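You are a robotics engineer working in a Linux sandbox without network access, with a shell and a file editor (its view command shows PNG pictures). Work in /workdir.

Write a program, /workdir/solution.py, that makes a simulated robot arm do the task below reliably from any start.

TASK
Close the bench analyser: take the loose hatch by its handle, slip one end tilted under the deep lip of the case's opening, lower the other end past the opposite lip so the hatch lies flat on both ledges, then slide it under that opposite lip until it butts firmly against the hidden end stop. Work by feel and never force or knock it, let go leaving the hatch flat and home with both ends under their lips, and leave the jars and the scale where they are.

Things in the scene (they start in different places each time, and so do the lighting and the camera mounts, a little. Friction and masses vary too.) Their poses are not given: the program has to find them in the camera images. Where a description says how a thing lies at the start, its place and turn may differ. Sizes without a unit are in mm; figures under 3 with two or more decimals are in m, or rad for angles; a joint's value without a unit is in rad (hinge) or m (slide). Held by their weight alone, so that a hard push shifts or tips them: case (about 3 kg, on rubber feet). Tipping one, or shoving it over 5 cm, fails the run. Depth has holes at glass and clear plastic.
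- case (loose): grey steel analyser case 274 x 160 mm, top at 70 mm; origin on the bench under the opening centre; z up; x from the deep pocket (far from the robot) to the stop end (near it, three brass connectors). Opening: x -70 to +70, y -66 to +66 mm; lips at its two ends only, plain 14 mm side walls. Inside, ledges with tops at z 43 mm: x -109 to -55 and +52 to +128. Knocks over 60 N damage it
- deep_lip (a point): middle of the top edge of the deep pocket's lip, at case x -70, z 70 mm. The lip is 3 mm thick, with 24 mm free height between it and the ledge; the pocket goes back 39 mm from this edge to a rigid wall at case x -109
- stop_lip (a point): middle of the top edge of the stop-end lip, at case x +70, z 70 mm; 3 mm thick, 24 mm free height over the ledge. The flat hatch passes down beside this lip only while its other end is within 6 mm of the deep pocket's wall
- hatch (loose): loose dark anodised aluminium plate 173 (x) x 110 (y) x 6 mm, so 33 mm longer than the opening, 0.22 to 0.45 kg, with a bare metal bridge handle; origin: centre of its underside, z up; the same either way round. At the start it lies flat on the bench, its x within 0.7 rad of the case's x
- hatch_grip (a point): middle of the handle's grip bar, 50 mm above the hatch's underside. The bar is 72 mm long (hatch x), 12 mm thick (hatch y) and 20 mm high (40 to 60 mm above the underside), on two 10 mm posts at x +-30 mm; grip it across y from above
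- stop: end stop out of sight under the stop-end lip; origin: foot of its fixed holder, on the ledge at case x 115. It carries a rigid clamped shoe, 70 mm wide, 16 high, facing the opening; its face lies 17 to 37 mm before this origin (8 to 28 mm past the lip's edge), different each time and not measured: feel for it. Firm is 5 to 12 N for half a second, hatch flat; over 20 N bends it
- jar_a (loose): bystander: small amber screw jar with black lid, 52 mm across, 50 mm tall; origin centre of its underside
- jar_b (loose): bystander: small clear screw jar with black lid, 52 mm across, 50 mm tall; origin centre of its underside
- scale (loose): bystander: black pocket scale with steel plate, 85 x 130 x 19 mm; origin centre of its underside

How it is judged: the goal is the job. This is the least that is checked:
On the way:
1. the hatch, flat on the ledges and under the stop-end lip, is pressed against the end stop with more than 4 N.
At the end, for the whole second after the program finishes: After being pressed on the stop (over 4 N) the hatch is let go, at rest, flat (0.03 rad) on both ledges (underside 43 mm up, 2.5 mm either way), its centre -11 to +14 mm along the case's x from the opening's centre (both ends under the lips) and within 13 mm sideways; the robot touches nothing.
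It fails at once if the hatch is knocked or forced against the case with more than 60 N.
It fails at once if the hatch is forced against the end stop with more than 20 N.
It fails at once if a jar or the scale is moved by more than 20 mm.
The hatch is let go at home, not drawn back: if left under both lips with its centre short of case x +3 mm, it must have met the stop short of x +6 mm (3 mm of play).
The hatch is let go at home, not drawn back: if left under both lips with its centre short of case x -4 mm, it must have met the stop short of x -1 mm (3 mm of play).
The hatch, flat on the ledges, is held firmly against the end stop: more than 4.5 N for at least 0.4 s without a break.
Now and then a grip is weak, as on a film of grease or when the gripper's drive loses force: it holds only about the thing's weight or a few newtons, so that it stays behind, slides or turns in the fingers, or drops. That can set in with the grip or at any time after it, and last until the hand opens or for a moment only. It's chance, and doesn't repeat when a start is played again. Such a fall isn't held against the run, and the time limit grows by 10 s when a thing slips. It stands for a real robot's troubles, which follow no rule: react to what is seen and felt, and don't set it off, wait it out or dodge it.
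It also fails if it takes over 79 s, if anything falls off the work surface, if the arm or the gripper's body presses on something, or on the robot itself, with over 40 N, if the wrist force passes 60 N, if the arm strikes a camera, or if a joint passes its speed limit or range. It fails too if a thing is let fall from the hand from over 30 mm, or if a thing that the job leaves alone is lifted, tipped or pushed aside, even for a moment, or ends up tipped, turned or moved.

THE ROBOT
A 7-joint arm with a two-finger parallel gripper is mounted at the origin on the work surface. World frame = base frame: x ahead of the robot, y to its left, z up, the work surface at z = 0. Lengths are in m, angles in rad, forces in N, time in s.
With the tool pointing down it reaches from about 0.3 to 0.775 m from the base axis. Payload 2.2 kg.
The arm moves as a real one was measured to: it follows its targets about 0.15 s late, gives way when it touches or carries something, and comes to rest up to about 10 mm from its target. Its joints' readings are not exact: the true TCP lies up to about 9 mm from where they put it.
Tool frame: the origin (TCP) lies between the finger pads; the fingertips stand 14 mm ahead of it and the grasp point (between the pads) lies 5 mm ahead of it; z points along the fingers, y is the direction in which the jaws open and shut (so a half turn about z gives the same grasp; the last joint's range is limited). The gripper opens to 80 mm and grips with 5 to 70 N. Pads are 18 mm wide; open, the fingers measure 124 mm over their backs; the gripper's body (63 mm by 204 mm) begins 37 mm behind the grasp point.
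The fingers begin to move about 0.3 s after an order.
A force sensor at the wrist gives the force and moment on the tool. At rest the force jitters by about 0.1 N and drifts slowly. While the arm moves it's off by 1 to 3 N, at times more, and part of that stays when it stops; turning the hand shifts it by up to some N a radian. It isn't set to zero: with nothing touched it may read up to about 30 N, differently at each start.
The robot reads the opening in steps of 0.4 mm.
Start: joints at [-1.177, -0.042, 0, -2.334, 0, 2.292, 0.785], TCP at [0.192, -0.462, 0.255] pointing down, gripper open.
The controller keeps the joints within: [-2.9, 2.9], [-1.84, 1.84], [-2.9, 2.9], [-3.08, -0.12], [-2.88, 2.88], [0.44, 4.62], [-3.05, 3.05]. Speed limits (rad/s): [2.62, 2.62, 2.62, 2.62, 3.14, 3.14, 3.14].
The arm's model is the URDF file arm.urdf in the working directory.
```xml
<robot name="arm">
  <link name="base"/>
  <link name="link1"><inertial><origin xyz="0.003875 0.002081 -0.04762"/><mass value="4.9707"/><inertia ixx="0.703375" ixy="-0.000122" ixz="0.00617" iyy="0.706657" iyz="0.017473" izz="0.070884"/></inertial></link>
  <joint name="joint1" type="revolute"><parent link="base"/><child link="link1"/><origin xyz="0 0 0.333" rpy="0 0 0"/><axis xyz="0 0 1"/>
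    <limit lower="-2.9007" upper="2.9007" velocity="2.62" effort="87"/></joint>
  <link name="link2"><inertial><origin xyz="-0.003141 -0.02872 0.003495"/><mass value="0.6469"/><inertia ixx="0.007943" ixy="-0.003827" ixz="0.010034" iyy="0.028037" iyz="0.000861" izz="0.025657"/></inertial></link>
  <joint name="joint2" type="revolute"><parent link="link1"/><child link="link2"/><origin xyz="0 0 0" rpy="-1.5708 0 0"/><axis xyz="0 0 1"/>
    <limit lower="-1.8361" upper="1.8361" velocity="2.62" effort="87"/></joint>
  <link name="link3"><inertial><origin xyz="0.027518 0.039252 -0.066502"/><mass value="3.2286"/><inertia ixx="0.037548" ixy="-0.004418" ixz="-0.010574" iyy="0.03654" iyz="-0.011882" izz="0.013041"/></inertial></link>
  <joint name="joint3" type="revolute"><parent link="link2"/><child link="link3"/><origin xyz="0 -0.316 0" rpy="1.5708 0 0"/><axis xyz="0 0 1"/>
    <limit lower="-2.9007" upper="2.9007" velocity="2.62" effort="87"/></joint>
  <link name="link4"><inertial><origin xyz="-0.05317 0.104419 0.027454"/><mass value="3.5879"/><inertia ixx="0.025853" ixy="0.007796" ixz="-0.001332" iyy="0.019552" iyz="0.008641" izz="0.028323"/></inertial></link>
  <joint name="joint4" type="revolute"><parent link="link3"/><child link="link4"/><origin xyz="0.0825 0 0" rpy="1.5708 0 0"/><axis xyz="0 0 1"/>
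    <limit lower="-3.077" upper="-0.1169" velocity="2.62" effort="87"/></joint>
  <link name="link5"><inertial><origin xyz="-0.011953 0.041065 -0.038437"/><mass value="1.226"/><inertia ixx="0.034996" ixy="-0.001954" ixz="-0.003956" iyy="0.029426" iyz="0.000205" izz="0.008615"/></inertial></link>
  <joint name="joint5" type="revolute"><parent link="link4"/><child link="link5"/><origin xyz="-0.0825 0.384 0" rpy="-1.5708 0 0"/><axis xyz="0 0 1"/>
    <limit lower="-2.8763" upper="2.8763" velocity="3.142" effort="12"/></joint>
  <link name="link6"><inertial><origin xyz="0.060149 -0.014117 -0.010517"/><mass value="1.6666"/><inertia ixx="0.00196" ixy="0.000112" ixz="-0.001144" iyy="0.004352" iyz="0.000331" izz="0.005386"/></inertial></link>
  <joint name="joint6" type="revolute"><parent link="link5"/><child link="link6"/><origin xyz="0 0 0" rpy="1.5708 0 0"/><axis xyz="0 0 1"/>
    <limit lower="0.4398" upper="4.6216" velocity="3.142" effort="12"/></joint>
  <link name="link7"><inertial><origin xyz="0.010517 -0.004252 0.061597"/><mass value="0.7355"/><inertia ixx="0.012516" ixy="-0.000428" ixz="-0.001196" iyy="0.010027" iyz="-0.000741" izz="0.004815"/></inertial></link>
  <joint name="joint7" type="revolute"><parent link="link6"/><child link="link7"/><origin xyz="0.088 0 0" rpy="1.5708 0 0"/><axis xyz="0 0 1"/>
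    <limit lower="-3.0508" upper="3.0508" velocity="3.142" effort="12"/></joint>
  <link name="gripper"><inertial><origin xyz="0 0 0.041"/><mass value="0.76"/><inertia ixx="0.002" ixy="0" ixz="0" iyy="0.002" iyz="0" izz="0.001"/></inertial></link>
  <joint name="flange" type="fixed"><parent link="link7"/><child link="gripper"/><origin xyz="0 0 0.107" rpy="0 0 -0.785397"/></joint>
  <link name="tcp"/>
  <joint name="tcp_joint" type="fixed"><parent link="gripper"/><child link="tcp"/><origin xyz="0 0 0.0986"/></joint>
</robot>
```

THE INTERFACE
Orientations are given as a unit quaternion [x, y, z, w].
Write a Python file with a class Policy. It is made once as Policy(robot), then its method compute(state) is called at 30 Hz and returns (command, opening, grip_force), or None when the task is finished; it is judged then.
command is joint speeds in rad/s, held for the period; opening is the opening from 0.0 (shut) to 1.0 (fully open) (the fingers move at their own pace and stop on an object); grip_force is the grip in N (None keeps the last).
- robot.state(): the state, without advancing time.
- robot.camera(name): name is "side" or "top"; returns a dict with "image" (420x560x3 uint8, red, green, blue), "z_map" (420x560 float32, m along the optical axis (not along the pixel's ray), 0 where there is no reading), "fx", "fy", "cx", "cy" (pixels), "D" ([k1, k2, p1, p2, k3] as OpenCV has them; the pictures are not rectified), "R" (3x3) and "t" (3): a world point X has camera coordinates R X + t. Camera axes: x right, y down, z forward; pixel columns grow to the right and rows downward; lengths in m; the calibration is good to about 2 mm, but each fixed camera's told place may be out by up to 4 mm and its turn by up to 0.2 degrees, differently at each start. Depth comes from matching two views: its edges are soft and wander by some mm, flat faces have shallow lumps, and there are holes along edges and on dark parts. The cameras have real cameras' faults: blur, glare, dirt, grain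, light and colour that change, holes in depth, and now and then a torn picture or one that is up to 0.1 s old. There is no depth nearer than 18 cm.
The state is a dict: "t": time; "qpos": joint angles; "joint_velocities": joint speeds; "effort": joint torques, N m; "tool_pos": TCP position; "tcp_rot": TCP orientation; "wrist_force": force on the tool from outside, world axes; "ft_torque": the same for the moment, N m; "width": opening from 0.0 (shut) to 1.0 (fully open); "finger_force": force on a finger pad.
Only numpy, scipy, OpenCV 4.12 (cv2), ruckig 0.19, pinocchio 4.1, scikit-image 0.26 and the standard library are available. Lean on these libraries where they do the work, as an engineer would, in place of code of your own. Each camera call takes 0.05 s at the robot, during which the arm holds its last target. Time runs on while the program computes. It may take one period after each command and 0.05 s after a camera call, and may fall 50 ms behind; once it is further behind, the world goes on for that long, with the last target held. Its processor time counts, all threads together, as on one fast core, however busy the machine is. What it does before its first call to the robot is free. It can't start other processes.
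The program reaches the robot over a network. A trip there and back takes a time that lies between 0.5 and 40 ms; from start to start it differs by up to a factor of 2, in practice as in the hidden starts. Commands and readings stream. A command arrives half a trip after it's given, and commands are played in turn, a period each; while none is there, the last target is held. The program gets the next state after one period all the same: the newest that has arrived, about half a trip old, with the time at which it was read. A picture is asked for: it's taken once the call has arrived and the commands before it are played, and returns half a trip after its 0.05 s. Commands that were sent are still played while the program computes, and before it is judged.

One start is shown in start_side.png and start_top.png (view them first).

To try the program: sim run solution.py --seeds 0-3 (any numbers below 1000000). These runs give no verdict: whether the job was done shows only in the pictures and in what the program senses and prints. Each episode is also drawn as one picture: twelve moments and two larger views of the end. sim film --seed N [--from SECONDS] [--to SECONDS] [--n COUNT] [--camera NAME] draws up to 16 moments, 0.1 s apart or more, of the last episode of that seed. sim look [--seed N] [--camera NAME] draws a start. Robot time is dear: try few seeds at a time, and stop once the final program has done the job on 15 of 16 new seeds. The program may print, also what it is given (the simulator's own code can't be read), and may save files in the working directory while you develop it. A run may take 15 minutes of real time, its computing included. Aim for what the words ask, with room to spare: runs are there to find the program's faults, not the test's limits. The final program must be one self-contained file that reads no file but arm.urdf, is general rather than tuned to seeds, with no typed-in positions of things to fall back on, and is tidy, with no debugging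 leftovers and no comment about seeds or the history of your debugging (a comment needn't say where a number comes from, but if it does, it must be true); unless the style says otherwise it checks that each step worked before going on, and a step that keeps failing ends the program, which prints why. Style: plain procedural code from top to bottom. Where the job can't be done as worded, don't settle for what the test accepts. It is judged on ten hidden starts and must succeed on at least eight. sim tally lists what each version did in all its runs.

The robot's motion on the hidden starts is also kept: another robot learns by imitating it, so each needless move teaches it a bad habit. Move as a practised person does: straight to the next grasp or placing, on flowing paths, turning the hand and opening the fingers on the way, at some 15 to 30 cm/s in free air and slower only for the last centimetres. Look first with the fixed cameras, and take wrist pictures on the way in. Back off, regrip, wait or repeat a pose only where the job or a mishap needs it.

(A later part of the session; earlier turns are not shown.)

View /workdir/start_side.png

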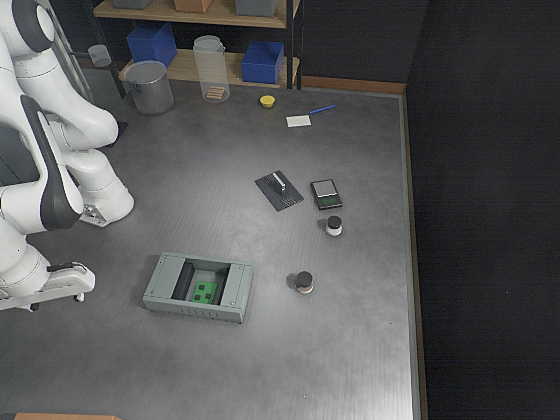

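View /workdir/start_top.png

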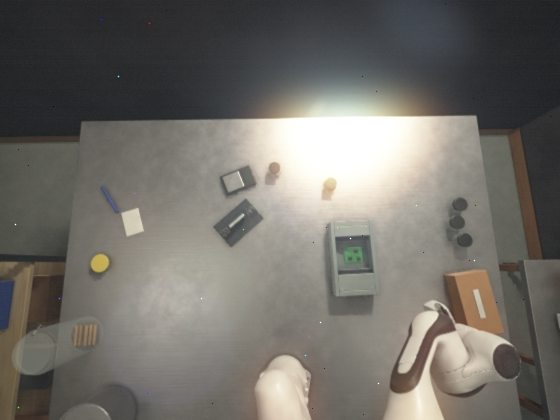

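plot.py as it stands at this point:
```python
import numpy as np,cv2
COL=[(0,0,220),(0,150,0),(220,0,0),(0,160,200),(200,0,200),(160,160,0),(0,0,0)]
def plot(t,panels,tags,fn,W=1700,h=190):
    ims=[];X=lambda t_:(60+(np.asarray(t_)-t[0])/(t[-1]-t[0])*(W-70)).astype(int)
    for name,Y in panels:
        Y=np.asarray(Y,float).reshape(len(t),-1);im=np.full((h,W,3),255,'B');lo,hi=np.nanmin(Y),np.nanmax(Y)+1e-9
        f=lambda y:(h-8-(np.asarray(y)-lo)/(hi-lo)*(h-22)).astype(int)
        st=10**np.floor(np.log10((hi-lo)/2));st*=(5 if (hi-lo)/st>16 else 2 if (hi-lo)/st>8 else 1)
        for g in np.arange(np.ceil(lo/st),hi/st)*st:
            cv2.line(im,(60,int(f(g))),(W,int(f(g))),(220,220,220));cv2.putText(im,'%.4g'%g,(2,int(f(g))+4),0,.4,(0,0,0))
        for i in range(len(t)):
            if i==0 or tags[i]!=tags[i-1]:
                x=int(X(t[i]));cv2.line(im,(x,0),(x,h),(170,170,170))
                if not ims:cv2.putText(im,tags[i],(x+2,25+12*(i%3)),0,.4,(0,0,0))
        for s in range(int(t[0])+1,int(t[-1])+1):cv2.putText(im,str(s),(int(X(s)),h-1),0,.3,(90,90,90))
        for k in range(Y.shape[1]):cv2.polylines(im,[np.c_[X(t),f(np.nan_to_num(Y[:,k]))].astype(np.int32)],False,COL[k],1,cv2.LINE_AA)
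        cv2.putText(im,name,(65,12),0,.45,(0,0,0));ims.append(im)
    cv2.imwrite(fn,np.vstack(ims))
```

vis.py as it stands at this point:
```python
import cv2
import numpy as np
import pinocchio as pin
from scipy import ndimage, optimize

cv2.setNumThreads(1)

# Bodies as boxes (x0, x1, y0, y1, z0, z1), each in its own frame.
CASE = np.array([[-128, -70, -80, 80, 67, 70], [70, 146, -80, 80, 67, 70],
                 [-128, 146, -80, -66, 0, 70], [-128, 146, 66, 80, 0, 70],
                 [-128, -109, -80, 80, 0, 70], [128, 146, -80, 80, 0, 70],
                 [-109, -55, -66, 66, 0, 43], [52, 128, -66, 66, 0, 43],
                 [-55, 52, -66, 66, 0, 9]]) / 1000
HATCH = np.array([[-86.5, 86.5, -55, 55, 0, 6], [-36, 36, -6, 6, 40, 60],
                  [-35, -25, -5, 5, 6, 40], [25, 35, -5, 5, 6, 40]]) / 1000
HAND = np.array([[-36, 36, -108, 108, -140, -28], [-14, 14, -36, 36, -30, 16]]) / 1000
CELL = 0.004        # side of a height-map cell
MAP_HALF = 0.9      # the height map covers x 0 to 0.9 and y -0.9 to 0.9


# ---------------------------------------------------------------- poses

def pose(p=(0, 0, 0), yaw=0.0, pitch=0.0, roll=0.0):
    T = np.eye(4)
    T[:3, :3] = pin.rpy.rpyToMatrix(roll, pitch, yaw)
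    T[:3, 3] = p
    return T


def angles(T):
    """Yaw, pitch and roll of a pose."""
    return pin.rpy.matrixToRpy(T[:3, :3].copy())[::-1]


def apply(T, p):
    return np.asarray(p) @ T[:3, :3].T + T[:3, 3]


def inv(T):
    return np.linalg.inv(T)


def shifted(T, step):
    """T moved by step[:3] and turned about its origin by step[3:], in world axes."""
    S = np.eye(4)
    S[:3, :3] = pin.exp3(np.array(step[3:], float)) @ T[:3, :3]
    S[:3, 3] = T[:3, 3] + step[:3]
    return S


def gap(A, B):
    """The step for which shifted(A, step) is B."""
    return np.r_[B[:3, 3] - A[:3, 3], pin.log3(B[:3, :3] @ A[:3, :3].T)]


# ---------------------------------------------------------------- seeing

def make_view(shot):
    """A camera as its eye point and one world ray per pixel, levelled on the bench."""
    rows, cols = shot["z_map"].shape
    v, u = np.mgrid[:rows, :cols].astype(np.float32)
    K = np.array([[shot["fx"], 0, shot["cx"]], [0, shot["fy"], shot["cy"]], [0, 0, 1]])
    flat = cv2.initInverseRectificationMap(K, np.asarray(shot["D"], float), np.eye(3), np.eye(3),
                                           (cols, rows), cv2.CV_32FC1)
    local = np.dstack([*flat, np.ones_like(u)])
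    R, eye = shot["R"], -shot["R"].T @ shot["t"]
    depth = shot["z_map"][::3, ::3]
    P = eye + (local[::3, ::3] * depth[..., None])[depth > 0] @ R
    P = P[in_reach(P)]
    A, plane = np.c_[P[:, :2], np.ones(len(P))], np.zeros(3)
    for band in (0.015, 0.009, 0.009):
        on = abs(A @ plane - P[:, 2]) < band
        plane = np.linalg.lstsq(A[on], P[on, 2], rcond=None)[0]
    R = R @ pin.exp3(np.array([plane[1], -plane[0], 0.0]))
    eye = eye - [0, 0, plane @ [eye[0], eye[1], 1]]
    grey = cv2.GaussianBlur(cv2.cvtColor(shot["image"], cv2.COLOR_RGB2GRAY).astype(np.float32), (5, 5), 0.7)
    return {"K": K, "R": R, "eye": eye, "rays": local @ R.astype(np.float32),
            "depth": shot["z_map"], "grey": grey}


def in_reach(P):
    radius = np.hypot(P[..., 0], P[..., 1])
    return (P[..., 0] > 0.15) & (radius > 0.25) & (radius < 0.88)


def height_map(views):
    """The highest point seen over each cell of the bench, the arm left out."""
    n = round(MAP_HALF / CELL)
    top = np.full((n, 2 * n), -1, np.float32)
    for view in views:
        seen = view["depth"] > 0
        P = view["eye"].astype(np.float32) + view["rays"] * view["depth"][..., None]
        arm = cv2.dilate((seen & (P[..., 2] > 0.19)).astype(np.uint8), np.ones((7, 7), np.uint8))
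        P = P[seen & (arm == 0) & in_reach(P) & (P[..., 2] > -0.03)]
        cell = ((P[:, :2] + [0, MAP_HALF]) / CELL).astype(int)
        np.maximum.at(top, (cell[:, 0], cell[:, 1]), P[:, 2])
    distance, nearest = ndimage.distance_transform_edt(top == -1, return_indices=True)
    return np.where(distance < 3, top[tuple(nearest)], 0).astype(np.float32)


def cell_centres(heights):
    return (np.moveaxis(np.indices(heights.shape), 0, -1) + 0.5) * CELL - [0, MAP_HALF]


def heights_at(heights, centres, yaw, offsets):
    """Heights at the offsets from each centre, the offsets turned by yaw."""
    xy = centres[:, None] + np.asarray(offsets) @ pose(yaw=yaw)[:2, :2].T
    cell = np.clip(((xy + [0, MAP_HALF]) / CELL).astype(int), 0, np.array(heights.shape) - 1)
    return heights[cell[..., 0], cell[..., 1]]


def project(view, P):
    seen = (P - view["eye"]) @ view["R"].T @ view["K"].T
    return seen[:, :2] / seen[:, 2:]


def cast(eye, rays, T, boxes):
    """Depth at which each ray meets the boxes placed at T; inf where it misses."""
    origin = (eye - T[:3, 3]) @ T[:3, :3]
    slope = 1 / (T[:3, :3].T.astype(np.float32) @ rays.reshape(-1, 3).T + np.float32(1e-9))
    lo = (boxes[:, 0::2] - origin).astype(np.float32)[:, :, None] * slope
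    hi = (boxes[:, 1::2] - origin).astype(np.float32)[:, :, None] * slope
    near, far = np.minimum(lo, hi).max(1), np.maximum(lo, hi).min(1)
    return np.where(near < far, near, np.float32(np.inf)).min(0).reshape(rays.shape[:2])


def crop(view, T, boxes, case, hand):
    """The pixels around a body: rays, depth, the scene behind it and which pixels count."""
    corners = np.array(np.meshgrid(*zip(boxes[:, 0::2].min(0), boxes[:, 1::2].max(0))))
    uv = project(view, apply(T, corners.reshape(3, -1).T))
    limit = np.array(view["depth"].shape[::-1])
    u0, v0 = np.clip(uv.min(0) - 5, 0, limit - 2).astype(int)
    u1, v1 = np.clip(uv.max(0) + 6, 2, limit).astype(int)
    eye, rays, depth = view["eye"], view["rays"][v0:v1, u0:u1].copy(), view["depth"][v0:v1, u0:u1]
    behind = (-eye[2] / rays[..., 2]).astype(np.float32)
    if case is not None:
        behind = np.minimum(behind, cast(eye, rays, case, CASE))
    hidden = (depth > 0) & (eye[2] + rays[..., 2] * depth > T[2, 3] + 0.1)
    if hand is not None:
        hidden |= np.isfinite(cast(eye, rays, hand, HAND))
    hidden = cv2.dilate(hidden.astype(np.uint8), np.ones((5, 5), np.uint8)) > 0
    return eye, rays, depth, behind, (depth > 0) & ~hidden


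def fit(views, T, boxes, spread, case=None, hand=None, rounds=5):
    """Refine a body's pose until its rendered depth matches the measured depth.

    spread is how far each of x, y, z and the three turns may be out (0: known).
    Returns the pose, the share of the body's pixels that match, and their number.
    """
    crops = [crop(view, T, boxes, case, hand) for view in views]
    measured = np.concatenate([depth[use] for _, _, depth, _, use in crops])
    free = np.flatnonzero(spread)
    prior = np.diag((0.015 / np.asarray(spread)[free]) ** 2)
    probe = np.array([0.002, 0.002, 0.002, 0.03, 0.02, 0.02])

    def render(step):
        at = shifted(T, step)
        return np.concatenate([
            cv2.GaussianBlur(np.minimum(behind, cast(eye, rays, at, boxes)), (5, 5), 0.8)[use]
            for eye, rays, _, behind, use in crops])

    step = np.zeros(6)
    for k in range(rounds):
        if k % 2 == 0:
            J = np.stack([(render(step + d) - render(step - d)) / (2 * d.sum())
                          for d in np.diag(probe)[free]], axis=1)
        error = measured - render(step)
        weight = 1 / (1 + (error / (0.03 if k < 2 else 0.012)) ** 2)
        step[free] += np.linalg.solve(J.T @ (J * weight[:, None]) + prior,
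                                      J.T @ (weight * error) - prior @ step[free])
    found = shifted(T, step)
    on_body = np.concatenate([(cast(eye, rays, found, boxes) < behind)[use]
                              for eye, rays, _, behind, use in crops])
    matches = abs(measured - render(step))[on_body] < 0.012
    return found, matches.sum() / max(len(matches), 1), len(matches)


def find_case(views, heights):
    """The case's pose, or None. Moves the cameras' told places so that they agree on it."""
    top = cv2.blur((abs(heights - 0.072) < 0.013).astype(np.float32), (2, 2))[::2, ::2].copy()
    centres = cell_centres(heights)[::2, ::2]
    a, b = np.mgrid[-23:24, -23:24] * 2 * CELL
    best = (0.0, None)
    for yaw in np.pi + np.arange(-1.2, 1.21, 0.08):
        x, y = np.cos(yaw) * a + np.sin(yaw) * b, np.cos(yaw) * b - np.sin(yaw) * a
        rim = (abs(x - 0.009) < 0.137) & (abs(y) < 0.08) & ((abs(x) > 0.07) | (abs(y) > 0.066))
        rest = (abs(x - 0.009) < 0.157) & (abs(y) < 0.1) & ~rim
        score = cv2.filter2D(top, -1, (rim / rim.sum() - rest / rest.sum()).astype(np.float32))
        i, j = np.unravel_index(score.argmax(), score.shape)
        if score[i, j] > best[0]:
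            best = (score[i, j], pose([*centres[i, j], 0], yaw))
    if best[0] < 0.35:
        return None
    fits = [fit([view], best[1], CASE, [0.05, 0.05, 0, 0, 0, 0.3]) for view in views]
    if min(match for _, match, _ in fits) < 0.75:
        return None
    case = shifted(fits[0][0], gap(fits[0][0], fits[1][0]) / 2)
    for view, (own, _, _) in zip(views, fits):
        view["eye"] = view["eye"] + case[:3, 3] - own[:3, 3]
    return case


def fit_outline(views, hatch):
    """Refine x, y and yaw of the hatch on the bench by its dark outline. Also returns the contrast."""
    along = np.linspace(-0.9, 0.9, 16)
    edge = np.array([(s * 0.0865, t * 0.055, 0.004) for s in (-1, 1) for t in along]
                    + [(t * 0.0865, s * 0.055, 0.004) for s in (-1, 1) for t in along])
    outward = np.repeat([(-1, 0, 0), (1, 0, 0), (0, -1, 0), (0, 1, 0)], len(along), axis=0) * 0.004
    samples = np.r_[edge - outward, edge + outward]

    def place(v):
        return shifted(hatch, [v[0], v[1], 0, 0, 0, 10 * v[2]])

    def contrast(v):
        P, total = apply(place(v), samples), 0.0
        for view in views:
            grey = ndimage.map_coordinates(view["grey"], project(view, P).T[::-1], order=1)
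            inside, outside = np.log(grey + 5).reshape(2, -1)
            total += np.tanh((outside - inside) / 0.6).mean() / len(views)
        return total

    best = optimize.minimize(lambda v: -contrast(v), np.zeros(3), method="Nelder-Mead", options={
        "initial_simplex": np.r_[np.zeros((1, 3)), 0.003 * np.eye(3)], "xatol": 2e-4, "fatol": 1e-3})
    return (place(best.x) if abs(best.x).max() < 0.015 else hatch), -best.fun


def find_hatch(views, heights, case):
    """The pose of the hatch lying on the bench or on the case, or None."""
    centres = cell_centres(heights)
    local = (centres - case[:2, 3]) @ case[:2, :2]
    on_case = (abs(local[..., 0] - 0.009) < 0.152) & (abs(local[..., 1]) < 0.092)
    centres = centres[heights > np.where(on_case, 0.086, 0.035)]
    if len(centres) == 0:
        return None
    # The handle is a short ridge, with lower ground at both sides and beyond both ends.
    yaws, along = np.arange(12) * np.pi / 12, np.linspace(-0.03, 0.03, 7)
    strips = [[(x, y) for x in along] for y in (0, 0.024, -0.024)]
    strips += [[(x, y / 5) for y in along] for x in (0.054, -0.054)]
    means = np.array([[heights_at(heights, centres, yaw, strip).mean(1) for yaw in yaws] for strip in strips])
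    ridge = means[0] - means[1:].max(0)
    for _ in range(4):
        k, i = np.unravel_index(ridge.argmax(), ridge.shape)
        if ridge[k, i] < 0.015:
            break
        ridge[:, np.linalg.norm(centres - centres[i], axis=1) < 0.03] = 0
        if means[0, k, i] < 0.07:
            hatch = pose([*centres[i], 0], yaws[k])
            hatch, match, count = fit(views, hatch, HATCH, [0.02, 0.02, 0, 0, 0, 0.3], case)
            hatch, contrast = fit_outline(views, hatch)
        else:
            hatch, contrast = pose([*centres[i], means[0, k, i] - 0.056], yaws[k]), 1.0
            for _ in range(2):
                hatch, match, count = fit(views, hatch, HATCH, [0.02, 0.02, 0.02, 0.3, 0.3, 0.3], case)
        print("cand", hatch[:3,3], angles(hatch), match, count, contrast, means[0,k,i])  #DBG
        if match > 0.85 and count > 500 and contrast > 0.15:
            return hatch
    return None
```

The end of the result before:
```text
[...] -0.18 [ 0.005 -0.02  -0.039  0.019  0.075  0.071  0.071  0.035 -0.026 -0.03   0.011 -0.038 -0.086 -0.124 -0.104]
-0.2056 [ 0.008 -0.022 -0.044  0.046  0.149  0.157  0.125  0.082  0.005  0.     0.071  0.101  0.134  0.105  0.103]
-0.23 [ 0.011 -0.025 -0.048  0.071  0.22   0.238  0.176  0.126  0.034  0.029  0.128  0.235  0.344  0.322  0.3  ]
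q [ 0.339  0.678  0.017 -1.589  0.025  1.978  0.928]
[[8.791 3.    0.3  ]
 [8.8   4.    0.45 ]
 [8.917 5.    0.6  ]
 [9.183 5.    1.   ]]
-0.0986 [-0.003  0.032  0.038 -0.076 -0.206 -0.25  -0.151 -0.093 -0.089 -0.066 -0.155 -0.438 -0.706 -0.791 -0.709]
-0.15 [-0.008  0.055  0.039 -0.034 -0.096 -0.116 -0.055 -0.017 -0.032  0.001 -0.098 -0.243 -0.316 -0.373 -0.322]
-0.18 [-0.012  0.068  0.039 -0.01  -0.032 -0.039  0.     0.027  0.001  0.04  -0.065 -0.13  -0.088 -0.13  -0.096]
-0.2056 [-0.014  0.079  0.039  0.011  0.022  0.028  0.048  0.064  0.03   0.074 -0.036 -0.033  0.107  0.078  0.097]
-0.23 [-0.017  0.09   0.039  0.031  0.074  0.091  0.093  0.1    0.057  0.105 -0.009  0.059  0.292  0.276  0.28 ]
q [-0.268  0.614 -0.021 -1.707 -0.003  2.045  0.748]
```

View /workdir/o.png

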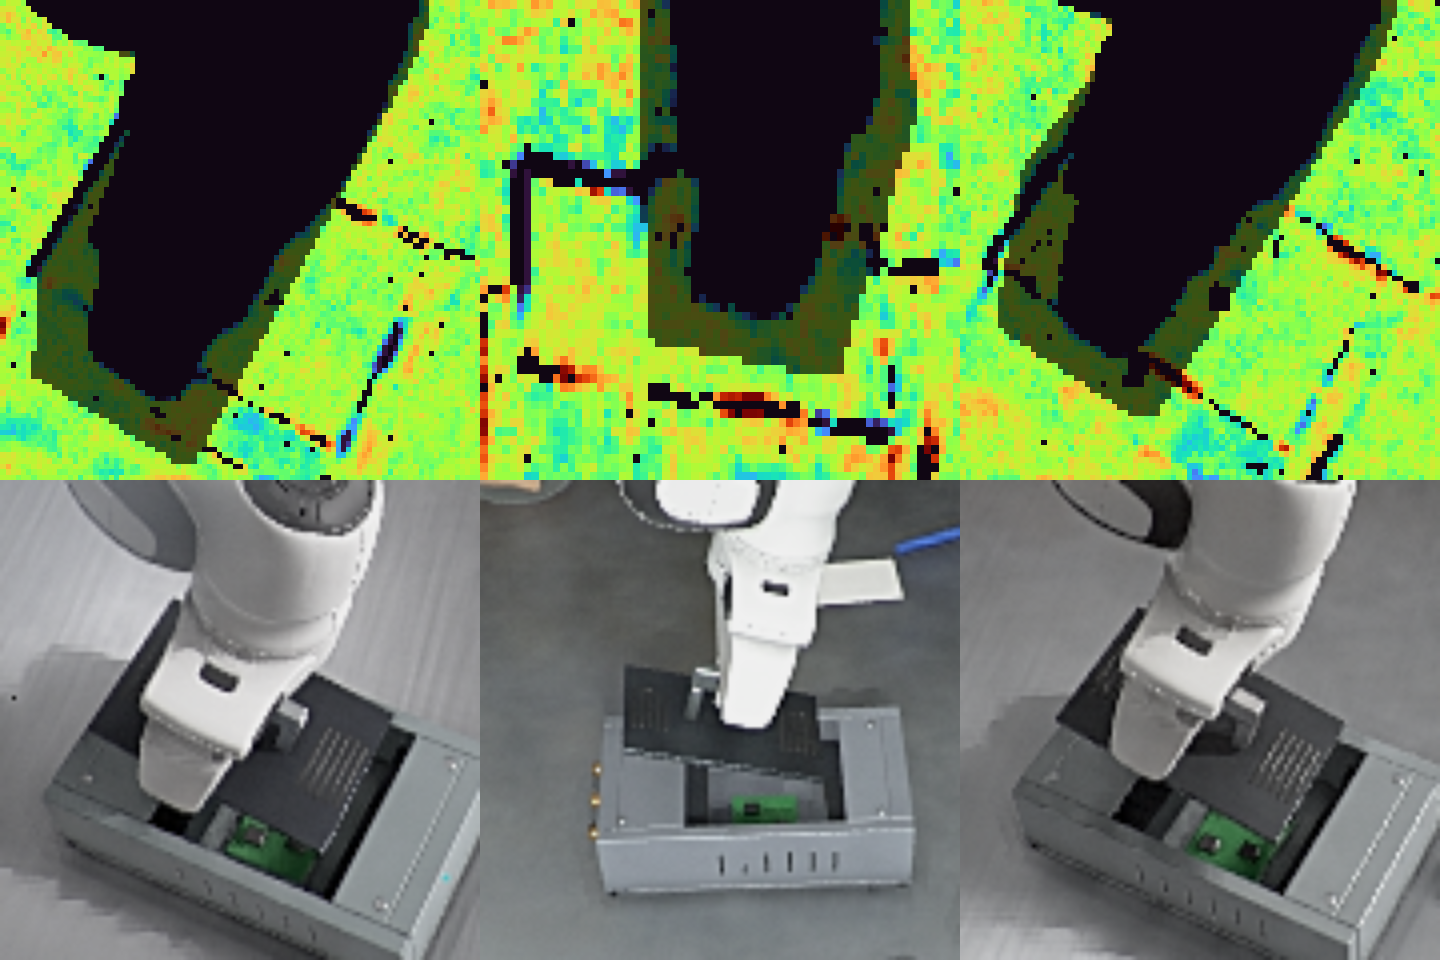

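```bash
cd /workdir; cat > build.py <<'E'
v=open('vis.py').read()
head='''"""Close the bench analyser: pick the hatch up, hook it under the deep lip, lay it flat
and slide it home against the end stop.

The cameras find the case and the hatch; the ledge, the pocket's wall and the stop are
found by feel. The steps are generators that yield one command per control period.
"""
from collections import deque
from types import SimpleNamespace

'''
s=head+v+open('ctl.py').read()
open('dev.py','w').write(s+open('hook.py').read())
open('solution.py','w').write(''.join(l for l in s.splitlines(True) if '#DBG' not in l))
E
python3 - <<'E'
s=open('/workdir/vis.py').read()
s=s.replace('''CELL = 0.004 ''','''LEDGE_Z, TOP_Z, LIP_X, WALL_X = 0.043, 0.070, 0.070, -0.109
HALF = 0.0865       # half the hatch's length
HOME_X = (-0.0085, 0.0115)      # where the hatch's centre can be when it is on the stop

DT = 1 / 30
TILT = 0.27         # of the hatch on its way under the deep lip
GRIP = 65.0
OPEN = 0.6
SENSOR_Z = -0.19    # the wrist moment's reference point, in the tool frame
PRESS = 9.3         # push towards the stop; friction on the ledges takes 1 to 2 N of it
ATTEMPTS = 5

CELL = 0.004 ''')
s=s.replace("(s * 0.0865,","(s * HALF,").replace("(t * 0.0865,","(t * HALF,")
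open('/workdir/vis.py','w').write(s)
E
cat > ctl.py <<'E'


def look(robot, views):
    """Put fresh pictures into the views."""
    for view in views:
        view.update(pictures(robot.camera(view["name"])))


# ---------------------------------------------------------------- moving

GRASP = pose([0, 0, 0.054], pitch=np.pi)    # the tool in the hatch's frame
TIP = pose([-HALF, 0, 0])                   # the lower edge of the hatch's leading end


class Mishap(Exception):
    """A step went wrong; the hatch is to be let go and looked at afresh."""


def make_arm(model, state):
    """The arm's bookkeeping.

    goal is the pose wanted for the steered frame (frame, given in the tool frame), at is its
    measured pose, and trim is what is added to goal to overcome the arm's sag and friction.
    """
    arm = SimpleNamespace(model=model, data=model.createData(), tcp=model.getFrameId("tcp"),
                          q=np.array(state["qpos"]), frame=np.eye(4), trim=np.zeros(6), opening=1.0,
                          holding=False, wrenches=deque(maxlen=8), zero=np.zeros(6))
    arm.tag = ""  #DBG
    sense(arm, state)
    arm.goal = arm.at
    steer(arm, np.eye(4))
    return arm


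def kinematics(arm, q):
    J = pin.computeFrameJacobian(arm.model, arm.data, q, arm.tcp, pin.LOCAL_WORLD_ALIGNED)
    return pin.updateFramePlacement(arm.model, arm.data, arm.tcp).homogeneous, J


def sense(arm, state):
    arm.state = state
    arm.tool = kinematics(arm, np.array(state["qpos"]))[0]
    arm.at = arm.tool @ arm.frame
    arm.wrenches.append(np.r_[state["wrist_force"], state["ft_torque"]])


def tare(arm):
    arm.zero = np.mean(arm.wrenches, axis=0)


def felt(arm):
    """Force and moment on the tool since the last tare, lightly smoothed."""
    return np.mean(list(arm.wrenches)[-3:], axis=0) - arm.zero


def steer(arm, frame):
    """From now on steer this frame, starting from where it is, with no jump in the command."""
    command = shifted(arm.goal, arm.trim) @ inv(arm.frame) @ frame
    arm.frame = frame
    arm.goal = arm.expected = arm.at = arm.tool @ frame
    arm.recent = deque([arm.goal] * 4, maxlen=4)
    arm.trim = gap(arm.goal, command)


def step(arm, goal, pushing=()):
    """Send one command towards goal. Position is not trimmed along the pushing directions."""
    arm.goal = goal
    arm.recent.append(goal)
    arm.expected = shifted(arm.expected, 0.3 * gap(arm.expected, arm.recent[0]))    # the arm's lag
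    error = gap(arm.at, arm.expected)
    for direction in pushing:
        error[:3] -= direction * (direction @ error[:3])
    limit = np.repeat([0.03, 0.08], 3)
    arm.trim = np.clip(arm.trim + 2.5 * DT * error, -limit, limit)

    target = shifted(goal, arm.trim) @ inv(arm.frame)
    q = arm.q.copy()
    for _ in range(2):
        tool, J = kinematics(arm, q)
        elbow_up = -0.03 * q[2] * np.eye(7)[2]
        q += elbow_up + J.T @ np.linalg.solve(J @ J.T + 1e-4 * np.eye(6), gap(tool, target) - J @ elbow_up)
    q = np.clip(q, arm.model.lowerPositionLimit + 0.04, arm.model.upperPositionLimit - 0.04)
    speeds = (q - arm.q) / DT
    speeds /= max(1.0, abs(speeds).max() / 2.0)
    arm.q = arm.q + speeds * DT
    LOG(arm, target)  #DBG
    sense(arm, (yield speeds, arm.opening, GRIP))
    if arm.holding and not on_bar(arm):
        arm.holding = False
        raise Mishap("the hatch slipped out of the fingers")


def on_bar(arm):
    return 0.008 < 0.08 * arm.state["width"] < 0.016


def wait(arm, seconds):
    for _ in range(round(seconds / DT)):
        yield from step(arm, arm.goal)


def travel(arm, legs, ramp=0.6, max_force=12.0):
    """Move through the (pose, speed) legs; each speeds up while the one before slows down."""
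    def ramped(t):
        u = np.clip(t / ramp, 0, 1)
        return ramp * (u ** 3 - u ** 4 / 2) + max(t - ramp, 0)

    start = last = arm.goal
    plan, clock = [], 0.0
    for T, speed in legs:
        move = gap(last, T)
        span = max(np.linalg.norm(move[:3]) / speed, np.linalg.norm(move[3:]) / 1.0, ramp / 2)
        plan.append((move, clock, span))
        last, clock = T, clock + span
    for t in np.arange(DT, clock + ramp + DT, DT):
        goal = start
        for move, begin, span in plan:
            goal = shifted(goal, move * (ramped(t - begin) - ramped(t - begin - span)) / span)
        yield from step(arm, goal)
        if np.linalg.norm(felt(arm)[:3]) > max_force:
            raise Mishap("met something on the way")


def raised(T, height):
    return shifted(T, [0, 0, height, 0, 0, 0])


def lean(arm, direction, force, top_speed, surface=None):
    """One period's advance along direction so as to push with force.

    surface is where the contact was found; the push grows if the steered frame leaves it.
    """
    lack = force + felt(arm)[:3] @ direction
    if surface is not None:
        lack += 1000 * max((surface - arm.at[:3, 3]) @ direction - 0.0005, 0)
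    return direction * np.clip(0.005 * lack, -top_speed, top_speed) * DT


# ---------------------------------------------------------------- the steps of the job

DOWN = np.array([0.0, 0.0, -1.0])


def facing(arm, hatch, case):
    """The hatch's pose, of its two ways round the one that needs least turning of the wrist."""
    def turning(T):
        yaw = (angles(T @ GRASP)[0] + np.pi) % (2 * np.pi) - np.pi
        last_joint = np.pi / 4 + np.arctan2(T[1, 3], T[0, 3]) - yaw
        reach, carry = abs(yaw - angles(arm.tool)[0]), abs(yaw - angles(case @ GRASP)[0])
        return 100 * (abs(last_joint) > 2.85) + reach + 3 * carry

    return min(hatch, hatch @ pose(yaw=np.pi), key=turning)


def placing(hatch, case):
    """How the hatch lies: 'flat' on the ledges, 'hooked' in the deep pocket, or 'loose'."""
    local = inv(case) @ hatch
    yaw, pitch, roll = angles(local)
    tip = (local @ TIP)[:3, 3]
    if abs(yaw) > 0.2 or abs(roll) > 0.1 or abs(tip[1]) > 0.02 or abs(tip[2] - LEDGE_Z) > 0.01:
        return "loose"
    if abs(pitch) < 0.07 and abs(local[0, 3]) < 0.03:
        return "flat"
    return "hooked" if -0.3 < pitch < 0 and WALL_X - 0.01 < tip[0] < -0.064 else "loose"


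def grasp(arm, hatch):
    arm.tag = "reach"  #DBG
    steer(arm, np.eye(4))
    tare(arm)
    arm.opening = OPEN
    above = hatch @ pose([0, 0, 0.085]) @ GRASP
    yield from travel(arm, [(above, 0.28), (hatch @ GRASP, 0.11)])
    arm.tag = "close"  #DBG
    arm.opening = 0.0
    yield from wait(arm, 0.35)
    tare(arm)
    arm.zero[2] -= 3.3      # the hatch's middling weight, so that zero stands for hanging free
    for _ in range(40):
        yield from step(arm, arm.goal)
        if arm.state["finger_force"] > GRIP / 2:
            break
    yield from wait(arm, 0.1)
    if not on_bar(arm):
        raise Mishap("the fingers missed the handle")
    arm.holding = True
    steer(arm, inv(GRASP) @ TIP)


def tip_pose(case, x, z, tilt):
    return case @ pose([x, 0, z], pitch=-tilt)


def carry(arm, hatch, case):
    """Lift the hatch and bring it, tilted, over the opening."""
    arm.tag = "carry"  #DBG
    steer(arm, inv(GRASP))
    legs, start = [], arm.goal
    for side in (-1, 1):
        end = apply(inv(case) @ hatch, [side * HALF, 0, 0])
        if LIP_X - 0.008 < abs(end[0]) < 0.12 and abs(end[1]) < 0.04 and 0.03 < end[2] < TOP_Z - 0.008:
            start = start @ pose([-side * (abs(end[0]) - LIP_X + 0.015), 0, 0.003])     # out from under a lip
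            legs = [(start, 0.05)]
    lowest = apply(hatch, [(x, y, 0) for x in (-HALF, HALF) for y in (-0.055, 0.055)])[:, 2].min()
    legs += [(raised(start, max(0.105 - lowest, 0.02)), 0.18),
             (tip_pose(case, -0.05, TOP_Z + 0.027, TILT) @ inv(TIP), 0.26)]
    yield from travel(arm, legs)
    yield from wait(arm, 0.2)
    tare(arm)


def sight_in_hand(robot, arm, views, case):
    """Measure how the hatch sits in the hand and steer its tip. Returns how far it has turned."""
    arm.tag = "sight"  #DBG
    gripped = arm.tool @ inv(GRASP)
    hanging = shifted(arm.tool, [0, 0, 0, *(-angles(gripped)[1] * gripped[:3, 1])]) @ inv(GRASP)
    for _ in range(2):
        look(robot, views[:1])
        for guess in (gripped, hanging, shifted(gripped, gap(gripped, hanging) / 2)):
            seen, match, count = fit(views[:1], guess, HATCH, [0.01, 0.01, 0.01, 0.02, 0.1, 0.02],
                                     case, arm.tool, rounds=6)
            print("inhand", gap(gripped, seen) * 1e3, match, count)  #DBG
            if match > 0.85 and count > 250:
                steer(arm, inv(arm.tool) @ seen @ TIP)
                return abs(angles(seen)[1] - angles(gripped)[1])
    print("The hatch cannot be seen in the hand; going on by feel.")
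    steer(arm, inv(GRASP) @ TIP)
    return 0.0


def seat(arm, case):
    """Feel for the pocket's corner: the tip on the ledge and against the wall."""
    arm.tag = "seat"  #DBG
    tare(arm)
    inward = -case[:3, 0]
    for _ in range(120):
        advance = lean(arm, DOWN, 3.5, 0.015) + lean(arm, inward, 5.0, 0.02)
        yield from step(arm, shifted(arm.goal, [*advance, 0, 0, 0]), (DOWN, inward))
        x, _, z = apply(inv(case), arm.at[:3, 3])
        force = felt(arm)[:3]
        if x < WALL_X - 0.007 or z < LEDGE_Z - 0.008:
            raise Mishap("the hatch gives way in the fingers")
        if -force @ inward > 3.5 and force[2] > 2.0:
            print("seated", x, z, arm.state["t"])  #DBG
            if x > WALL_X + 0.009 or z > LEDGE_Z + 0.008:
                raise Mishap("the hatch is caught short of the pocket's corner")
            return
    raise Mishap("the pocket's corner was not felt")


def lower(arm, wall=None):
    """Turn the hatch down about its tip until the other end lands; True if that was felt.

    The tip is kept on its support and, if a direction is given, against the wall.
    """
    arm.tag = "lower"  #DBG
    corner, axis, first = arm.at[:3, 3].copy(), arm.goal[:3, 1].copy(), -angles(arm.at)[1]
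    pushes = [(DOWN, 3.0)] + ([(wall, 3.0)] if wall is not None else [])
    rate = 0.0
    while -angles(arm.goal)[1] > -0.07:
        rate = min(rate + 0.5 * DT, np.interp(-angles(arm.goal)[1], [0.02, 0.1], [0.07, 0.2]))
        advance = sum(lean(arm, direction, force, 0.015, corner) for direction, force in pushes)
        yield from step(arm, shifted(arm.goal, [*advance, *(axis * rate * DT)]), [d for d, _ in pushes])
        wrench = felt(arm)
        lever = apply(arm.tool, [0, 0, SENSOR_Z]) - arm.at[:3, 3]
        swing = 2.1 * (first + angles(arm.at)[1])       # the hand's and hatch's weight, turning
        arm.dbg = -(wrench[3:] + np.cross(lever, wrench[:3])) @ axis - swing  #DBG
        if -(wrench[3:] + np.cross(lever, wrench[:3])) @ axis - swing > 0.45:
            return True
        if np.linalg.norm(wrench[:3]) > 15:
            break
    return False


def press_home(arm, case):
    """Slide the flat hatch to the stop and hold it firmly there."""
    arm.tag = "slide"  #DBG
    steer(arm, arm.frame @ inv(TIP))
    forward, sideways, ledge = case[:3, 0], case[:3, 1], arm.at[:3, 3].copy()
    firm = 0.0
    for _ in range(240):
        local = inv(case) @ arm.goal
        advance = lean(arm, forward, PRESS, 0.016) + lean(arm, DOWN, 4.5, 0.01, ledge)
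        advance -= sideways * local[1, 3] * DT
        yield from step(arm, shifted(arm.goal, [*advance, 0, 0, -angles(local)[0] * DT]), (forward, DOWN))
        x, push = apply(inv(case), arm.at[:3, 3])[0], -felt(arm)[:3] @ forward
        if x > HOME_X[1] + 0.007:
            raise Mishap("the handle slides in the fingers")
        firm = firm + DT if abs(push - PRESS) < 1.5 else 0.0
        if firm > 0.8:
            print("pressed", x, push, arm.state["t"])  #DBG
            if x < HOME_X[0] - 0.005:
                raise Mishap("the hatch is caught short of the stop")
            return
    raise Mishap("no firm push on the stop")


def set_down(arm):
    """Lower the hatch where it is until it is borne at both ends."""
    arm.tag = "setdown"  #DBG
    steer(arm, arm.tool_to_tip if False else arm.frame)
    while felt(arm)[2] < 2.0 and arm.at[2, 3] > -0.01:
        yield from step(arm, shifted(arm.goal, [*lean(arm, DOWN, 8.0, 0.03), 0, 0, 0]), (DOWN,))
    if -angles(arm.at)[1] > 0.05:
        yield from lower(arm)


def let_go(arm):
    """Ease off the push while the fingers open, then rise clear of the cameras' view."""
    arm.tag = "letgo"  #DBG
    arm.holding, arm.opening = False, OPEN
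    steer(arm, np.eye(4))
    for _ in range(45):
        arm.trim *= 0.88
        yield from step(arm, arm.goal)
        if arm.state["width"] > 0.35:
            break
    tare(arm)
    clear = arm.goal @ pose([0, 0, -0.04])
    upright = pose(clear[:3, 3] + [0, 0, 0.11], angles(clear @ inv(GRASP))[0]) @ pose(pitch=np.pi)
    yield from travel(arm, [(clear, 0.15), (upright, 0.25)], ramp=0.45, max_force=25.0)


def close_hatch(robot, arm, views, case, hatch):
    """One attempt, from the hatch as it lies to the push on the stop."""
    lies = placing(hatch, case)
    yield from grasp(arm, hatch)
    if lies == "loose":
        yield from carry(arm, hatch, case)
    if sight_in_hand(robot, arm, views, case) > 0.1:
        if lies == "loose":
            yield from travel(arm, [(tip_pose(case, -HALF, TOP_Z + 0.015, 0), 0.08)])
        raise Mishap("the hatch has turned in the fingers")
    if lies != "flat":
        arm.tag = "enter"  #DBG
        legs = [(tip_pose(case, -0.056, LEDGE_Z + 0.01, TILT), 0.08)] if lies == "loose" else []
        legs += [(tip_pose(case, -0.096, LEDGE_Z + 0.007, TILT), 0.06)]
        yield from travel(arm, legs, ramp=0.4, max_force=7.0)
        yield from seat(arm, case)
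        landed = yield from lower(arm, wall=-case[:3, 0])
        print("landed", landed, angles(arm.at), apply(inv(case), arm.at[:3, 3]), arm.state["t"])  #DBG
        if not landed or abs(angles(arm.at)[1]) > 0.06:
            raise Mishap("the hatch did not land flat on the ledges")
    yield from press_home(arm, case)


def find_again(robot, arm, views, case):
    """Find the hatch after letting go, drawing the arm back if it hides it."""
    arm.tag = "look"  #DBG
    for attempt in range(3):
        if attempt == 2:
            aside = np.r_[-0.4 * arm.goal[:2, 3], 0.1, 0, 0, 0]
            aside[:2] *= np.clip((1 - 0.33 / np.hypot(*arm.goal[:2, 3])) / 0.4, 0, 1)
            yield from travel(arm, [(shifted(arm.goal, aside), 0.25)])
        look(robot, views)
        hatch = find_hatch(views, height_map(views), case)
        if hatch is not None:
            return hatch
    return None


def job(robot, arm):
    for _ in range(3):
        views = [make_view(name, robot.camera(name)) for name in ("side", "top")]
        heights = height_map(views)
        case = find_case(views, heights)
        hatch = None if case is None else find_hatch(views, heights, case)
        if hatch is not None:
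            break
    else:
        print("Stopped: the case or the hatch was not found.")
        return
    arm.case = case  #DBG
    hatch = facing(arm, hatch, case)

    for _ in range(ATTEMPTS):
        pressed = False
        try:
            yield from close_hatch(robot, arm, views, case, hatch)
            pressed = True
        except Mishap as mishap:
            print(f"At {arm.state['t']:.1f} s: {mishap}.")
        try:
            if arm.holding and not pressed:
                yield from set_down(arm)
        except Mishap as mishap:
            print(f"While setting it down: {mishap}.")
        try:
            yield from let_go(arm)
            hatch = yield from find_again(robot, arm, views, case)
        except Mishap as mishap:
            print(f"Stopped: the empty hand {mishap}.")
            return
        if hatch is None:
            print("Stopped: the hatch is not to be seen lying handle up.")
            return
        hatch = facing(arm, hatch, case)
        x = (inv(case) @ hatch)[0, 3]
        print("seen", placing(hatch, case), (inv(case) @ hatch)[:3, 3], angles(inv(case) @ hatch))  #DBG
        if pressed and placing(hatch, case) == "flat" and HOME_X[0] - 0.004 < x < HOME_X[1] + 0.004:
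            print(f"Done: the hatch lies flat and home, its centre at {1000 * x:+.0f} mm.")
            return
    print(f"Stopped: the hatch is not home after {ATTEMPTS} attempts.")


class Policy:
    def __init__(self, robot):
        self.robot = robot
        self.model = pin.buildModelFromUrdf("arm.urdf")
        self.steps = None

    def compute(self, state):
        try:
            if self.steps is None:
                self.steps = job(self.robot, make_arm(self.model, state))
                return next(self.steps)
            return self.steps.send(state)
        except StopIteration:
            return None
E
sed -i 's/steer(arm, arm.tool_to_tip if False else arm.frame)/steer(arm, arm.frame)/' ctl.py
python3 - <<'E'
s=open('/workdir/vis.py').read()
s=s.replace('''def make_view(shot):''','''def pictures(shot):
    grey = cv2.cvtColor(shot["image"], cv2.COLOR_RGB2GRAY).astype(np.float32)
    return {"depth": shot["z_map"], "grey": cv2.GaussianBlur(grey, (5, 5), 0.7)}


def make_view(name, shot):''')
a=s.index('    grey = cv2.GaussianBlur(cv2.cvt');b=s.index('def in_reach')
s=s[:a]+'''    return {"name": name, "K": K, "R": R, "eye": eye, "rays": local @ R.astype(np.float32), **pictures(shot)}


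'''+s[b:]
s=s.replace("    v, u = np.mgrid[:rows, :cols].astype(np.float32)\n","").replace("np.ones_like(u)","np.ones_like(flat[0])")
open('/workdir/vis.py','w').write(s)
E
cat > hook.py <<'E'


import pickle as _pk
np.set_printoptions(precision=4, suppress=True, linewidth=200)
_L=[];_S=[];_A=[]
def LOG(arm,target):
    if not _A:_A.append(arm)
    _L.append(dict(arm.state,at=arm.at,goal=arm.goal,exp=arm.expected,trim=arm.trim.copy(),felt=felt(arm),tag=arm.tag,dbg=getattr(arm,'dbg',0),tool=arm.tool))
_P=Policy
class _R:
    def __init__(s,r):s.r=r
    def camera(s,n):
        c=s.r.camera(n);_S.append((n,len(_L),c));return c
class Policy(_P):
    def __init__(s,robot):
        _L.clear();_S.clear();_A.clear();super().__init__(_R(robot))
    def compute(s,st):
        r=super().compute(st)
        if r is None and _A:
            c=_A[0].case;fn='/workdir/data/r_%.2f_%.2f.pkl'%tuple(c[:2,3]);_pk.dump(dict(log=_L,shots=_S,case=c),open(fn,'wb'));print(fn)
        elif r is not None and 'inject' in globals(): r=inject(_A[0],r)
        return r
E
cat > a3.py <<'E'
from vis import *
from plot import plot
import pickle,sys
for n,f in enumerate(sys.argv[1:]):
    d=pickle.load(open(f,'rb'));L=d['log'];A=lambda k:np.array([l[k] for l in L]);C=d['case'][:3,:3]
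    t=A('t');g=np.array([gap(a,b) for a,b in zip(A('at'),A('exp'))])*1e3
    loc=inv(d['case'])@A('at');sl=A('tag')=='slide';p=loc[:,:3,3]*1e3-[-109,0,43];p[sl,0]-=86.5
    v=np.linalg.norm(np.gradient(A('tool_pos'),t,axis=0),axis=1)
    plot(t,[('exp-pos',(g[:,:3]@C).clip(-12,12)),('exp-rot',(g[:,3:]@C).clip(-30,30)),('F',A('felt')[:,:3]@C),('M, dbg',np.c_[A('felt')[:,3:]@C,A('dbg')]),('tip',p.clip(-8,35)),('ypr',np.array([angles(l) for l in loc]).clip(-.3,.08)),('w,ff,v',np.c_[A('width')*80,A('finger_force'),v*100])],list(A('tag')),f'p{n}.png')
E
python3 build.py; sim run dev.py --seeds 3-5
```

```text
seed 3: ran (19.13 s, 0.24 s of it while the program computed)
  peaks (forces smoothed over 0.04 s; joint_speed as a share of its limit): {'wrist_N': 9.97, 'joint_speed': 0.38}
  printed:
    cand [ 0.4094 -0.1205  0.    ] [ 0.8299 -0.      0.    ] 0.9845467032967034 2912 0.7412372827529907 0.058708396
    inhand [ -7.345    3.6821   1.9516 -11.2701  14.0525  12.7817] 0.8752436647173489 513
    seated -0.10610866850869727 0.04365606510055585 9.825
    landed True [-3.097   0.0131  0.0021] [-0.1099  0.0009  0.0443] 12.125
    pressed 0.005705574962389215 8.90984693542161 15.9583
    cand [ 0.5493 -0.6767  0.    ] [ 1.2287 -0.      0.    ] 0.7286956521739131 1150 0.11462997645139694 0.048050046
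    cand [ 0.784  -0.0257  0.    ] [ 1.2919 -0.      0.    ] 0.7704661182922052 2553 0.007717026397585869 0.05041366
    cand [0.5187 0.2718 0.0435] [-0.0276 -0.0256  0.0279] 0.9043600562587905 711 1.0 0.09000435
    seen flat [0.0036 0.0027 0.0435] [-0.0743  0.0256 -0.0279]
    Done: the hatch lies flat and home, its centre at +4 mm.
    /workdir/data/r_0.52_0.27.pkl
seed 4: ran (19.0 s, 0.27 s of it while the program computed)
  peaks (forces smoothed over 0.04 s; joint_speed as a share of its limit): {'wrist_N': 9.37, 'joint_speed': 0.24}
  printed:
    cand [0.5098 0.1895 0.    ] [ 2.8827 -0.      0.    ] 0.9622377622377623 2145 0.5882537364959717 0.05622089
    inhand [ 1.7307  3.5355 -1.2334  0.064   2.3397  5.4708] 0.9670510708401977 607
    seated -0.107463090369047 0.044096989607600265 10.1833
    landed True [2.9201 0.0133 0.0055] [-0.1111  0.0008  0.044 ] 12.4833
    pressed -0.0022275121839623324 8.876385833750492 15.8167
    cand [ 0.5454 -0.6789  0.    ] [ 1.2374 -0.      0.    ] 0.7998801677651288 1669 0.07647085189819336 0.050191555
    cand [ 0.5413 -0.1569  0.0427] [ 2.9505 -0.0017  0.0058] 0.9693251533742331 1304 1.0 0.09857867
    seen flat [-0.0018 -0.      0.0427] [ 0.0274 -0.0017  0.0058]
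    Done: the hatch lies flat and home, its centre at -2 mm.
    /workdir/data/r_0.54_-0.16.pkl
seed 5: ran (18.79 s, 0.26 s of it while the program computed)
  peaks (forces smoothed over 0.04 s; joint_speed as a share of its limit): {'wrist_N': 9.79, 'joint_speed': 0.27}
  printed:
    cand [ 0.4599 -0.0843  0.    ] [ 2.1235 -0.      0.    ] 0.9809215262778977 2778 0.6648826003074646 0.053948376
    inhand [-2.0528 -1.2933  0.2694 10.1939 34.7637 12.1602] 0.926530612244898 490
    seated -0.1083866874850744 0.041438166983733996 9.5667
    landed True [ 3.0391 -0.0127  0.0018] [-0.112   0.0004  0.0418] 11.4667
    pressed 0.00851833613650349 8.628777321119724 15.6
    cand [ 0.5435 -0.6763  0.    ] [ 1.2615 -0.      0.    ] 0.7122040072859745 1098 0.07531438767910004 0.049860734
    cand [ 0.7981 -0.1661  0.    ] [ 1.7909 -0.      0.    ] 0.8357751277683134 2935 0.008784599602222443 0.046828177
    cand [0.7273 0.0284 0.    ] [ 1.27 -0.    0.  ] 0.7835820895522388 2412 0.06323534995317459 0.04103217
    cand [0.4231 0.2652 0.0432] [-0.1014  0.0132  0.0192] 0.9749759384023099 1039 1.0 0.096457504
    seen flat [0.0075 0.0003 0.0432] [ 0.0004 -0.0132 -0.0192]
    Done: the hatch lies flat and home, its centre at +8 mm.
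    /workdir/data/r_0.43_0.26.pkl
seed 3 drawn, picture: /workdir/pics/film_22_3.png
seed 4 drawn, picture: /workdir/pics/film_22_4.png
seed 5 drawn, picture: /workdir/pics/film_22_5.png
3 run
```

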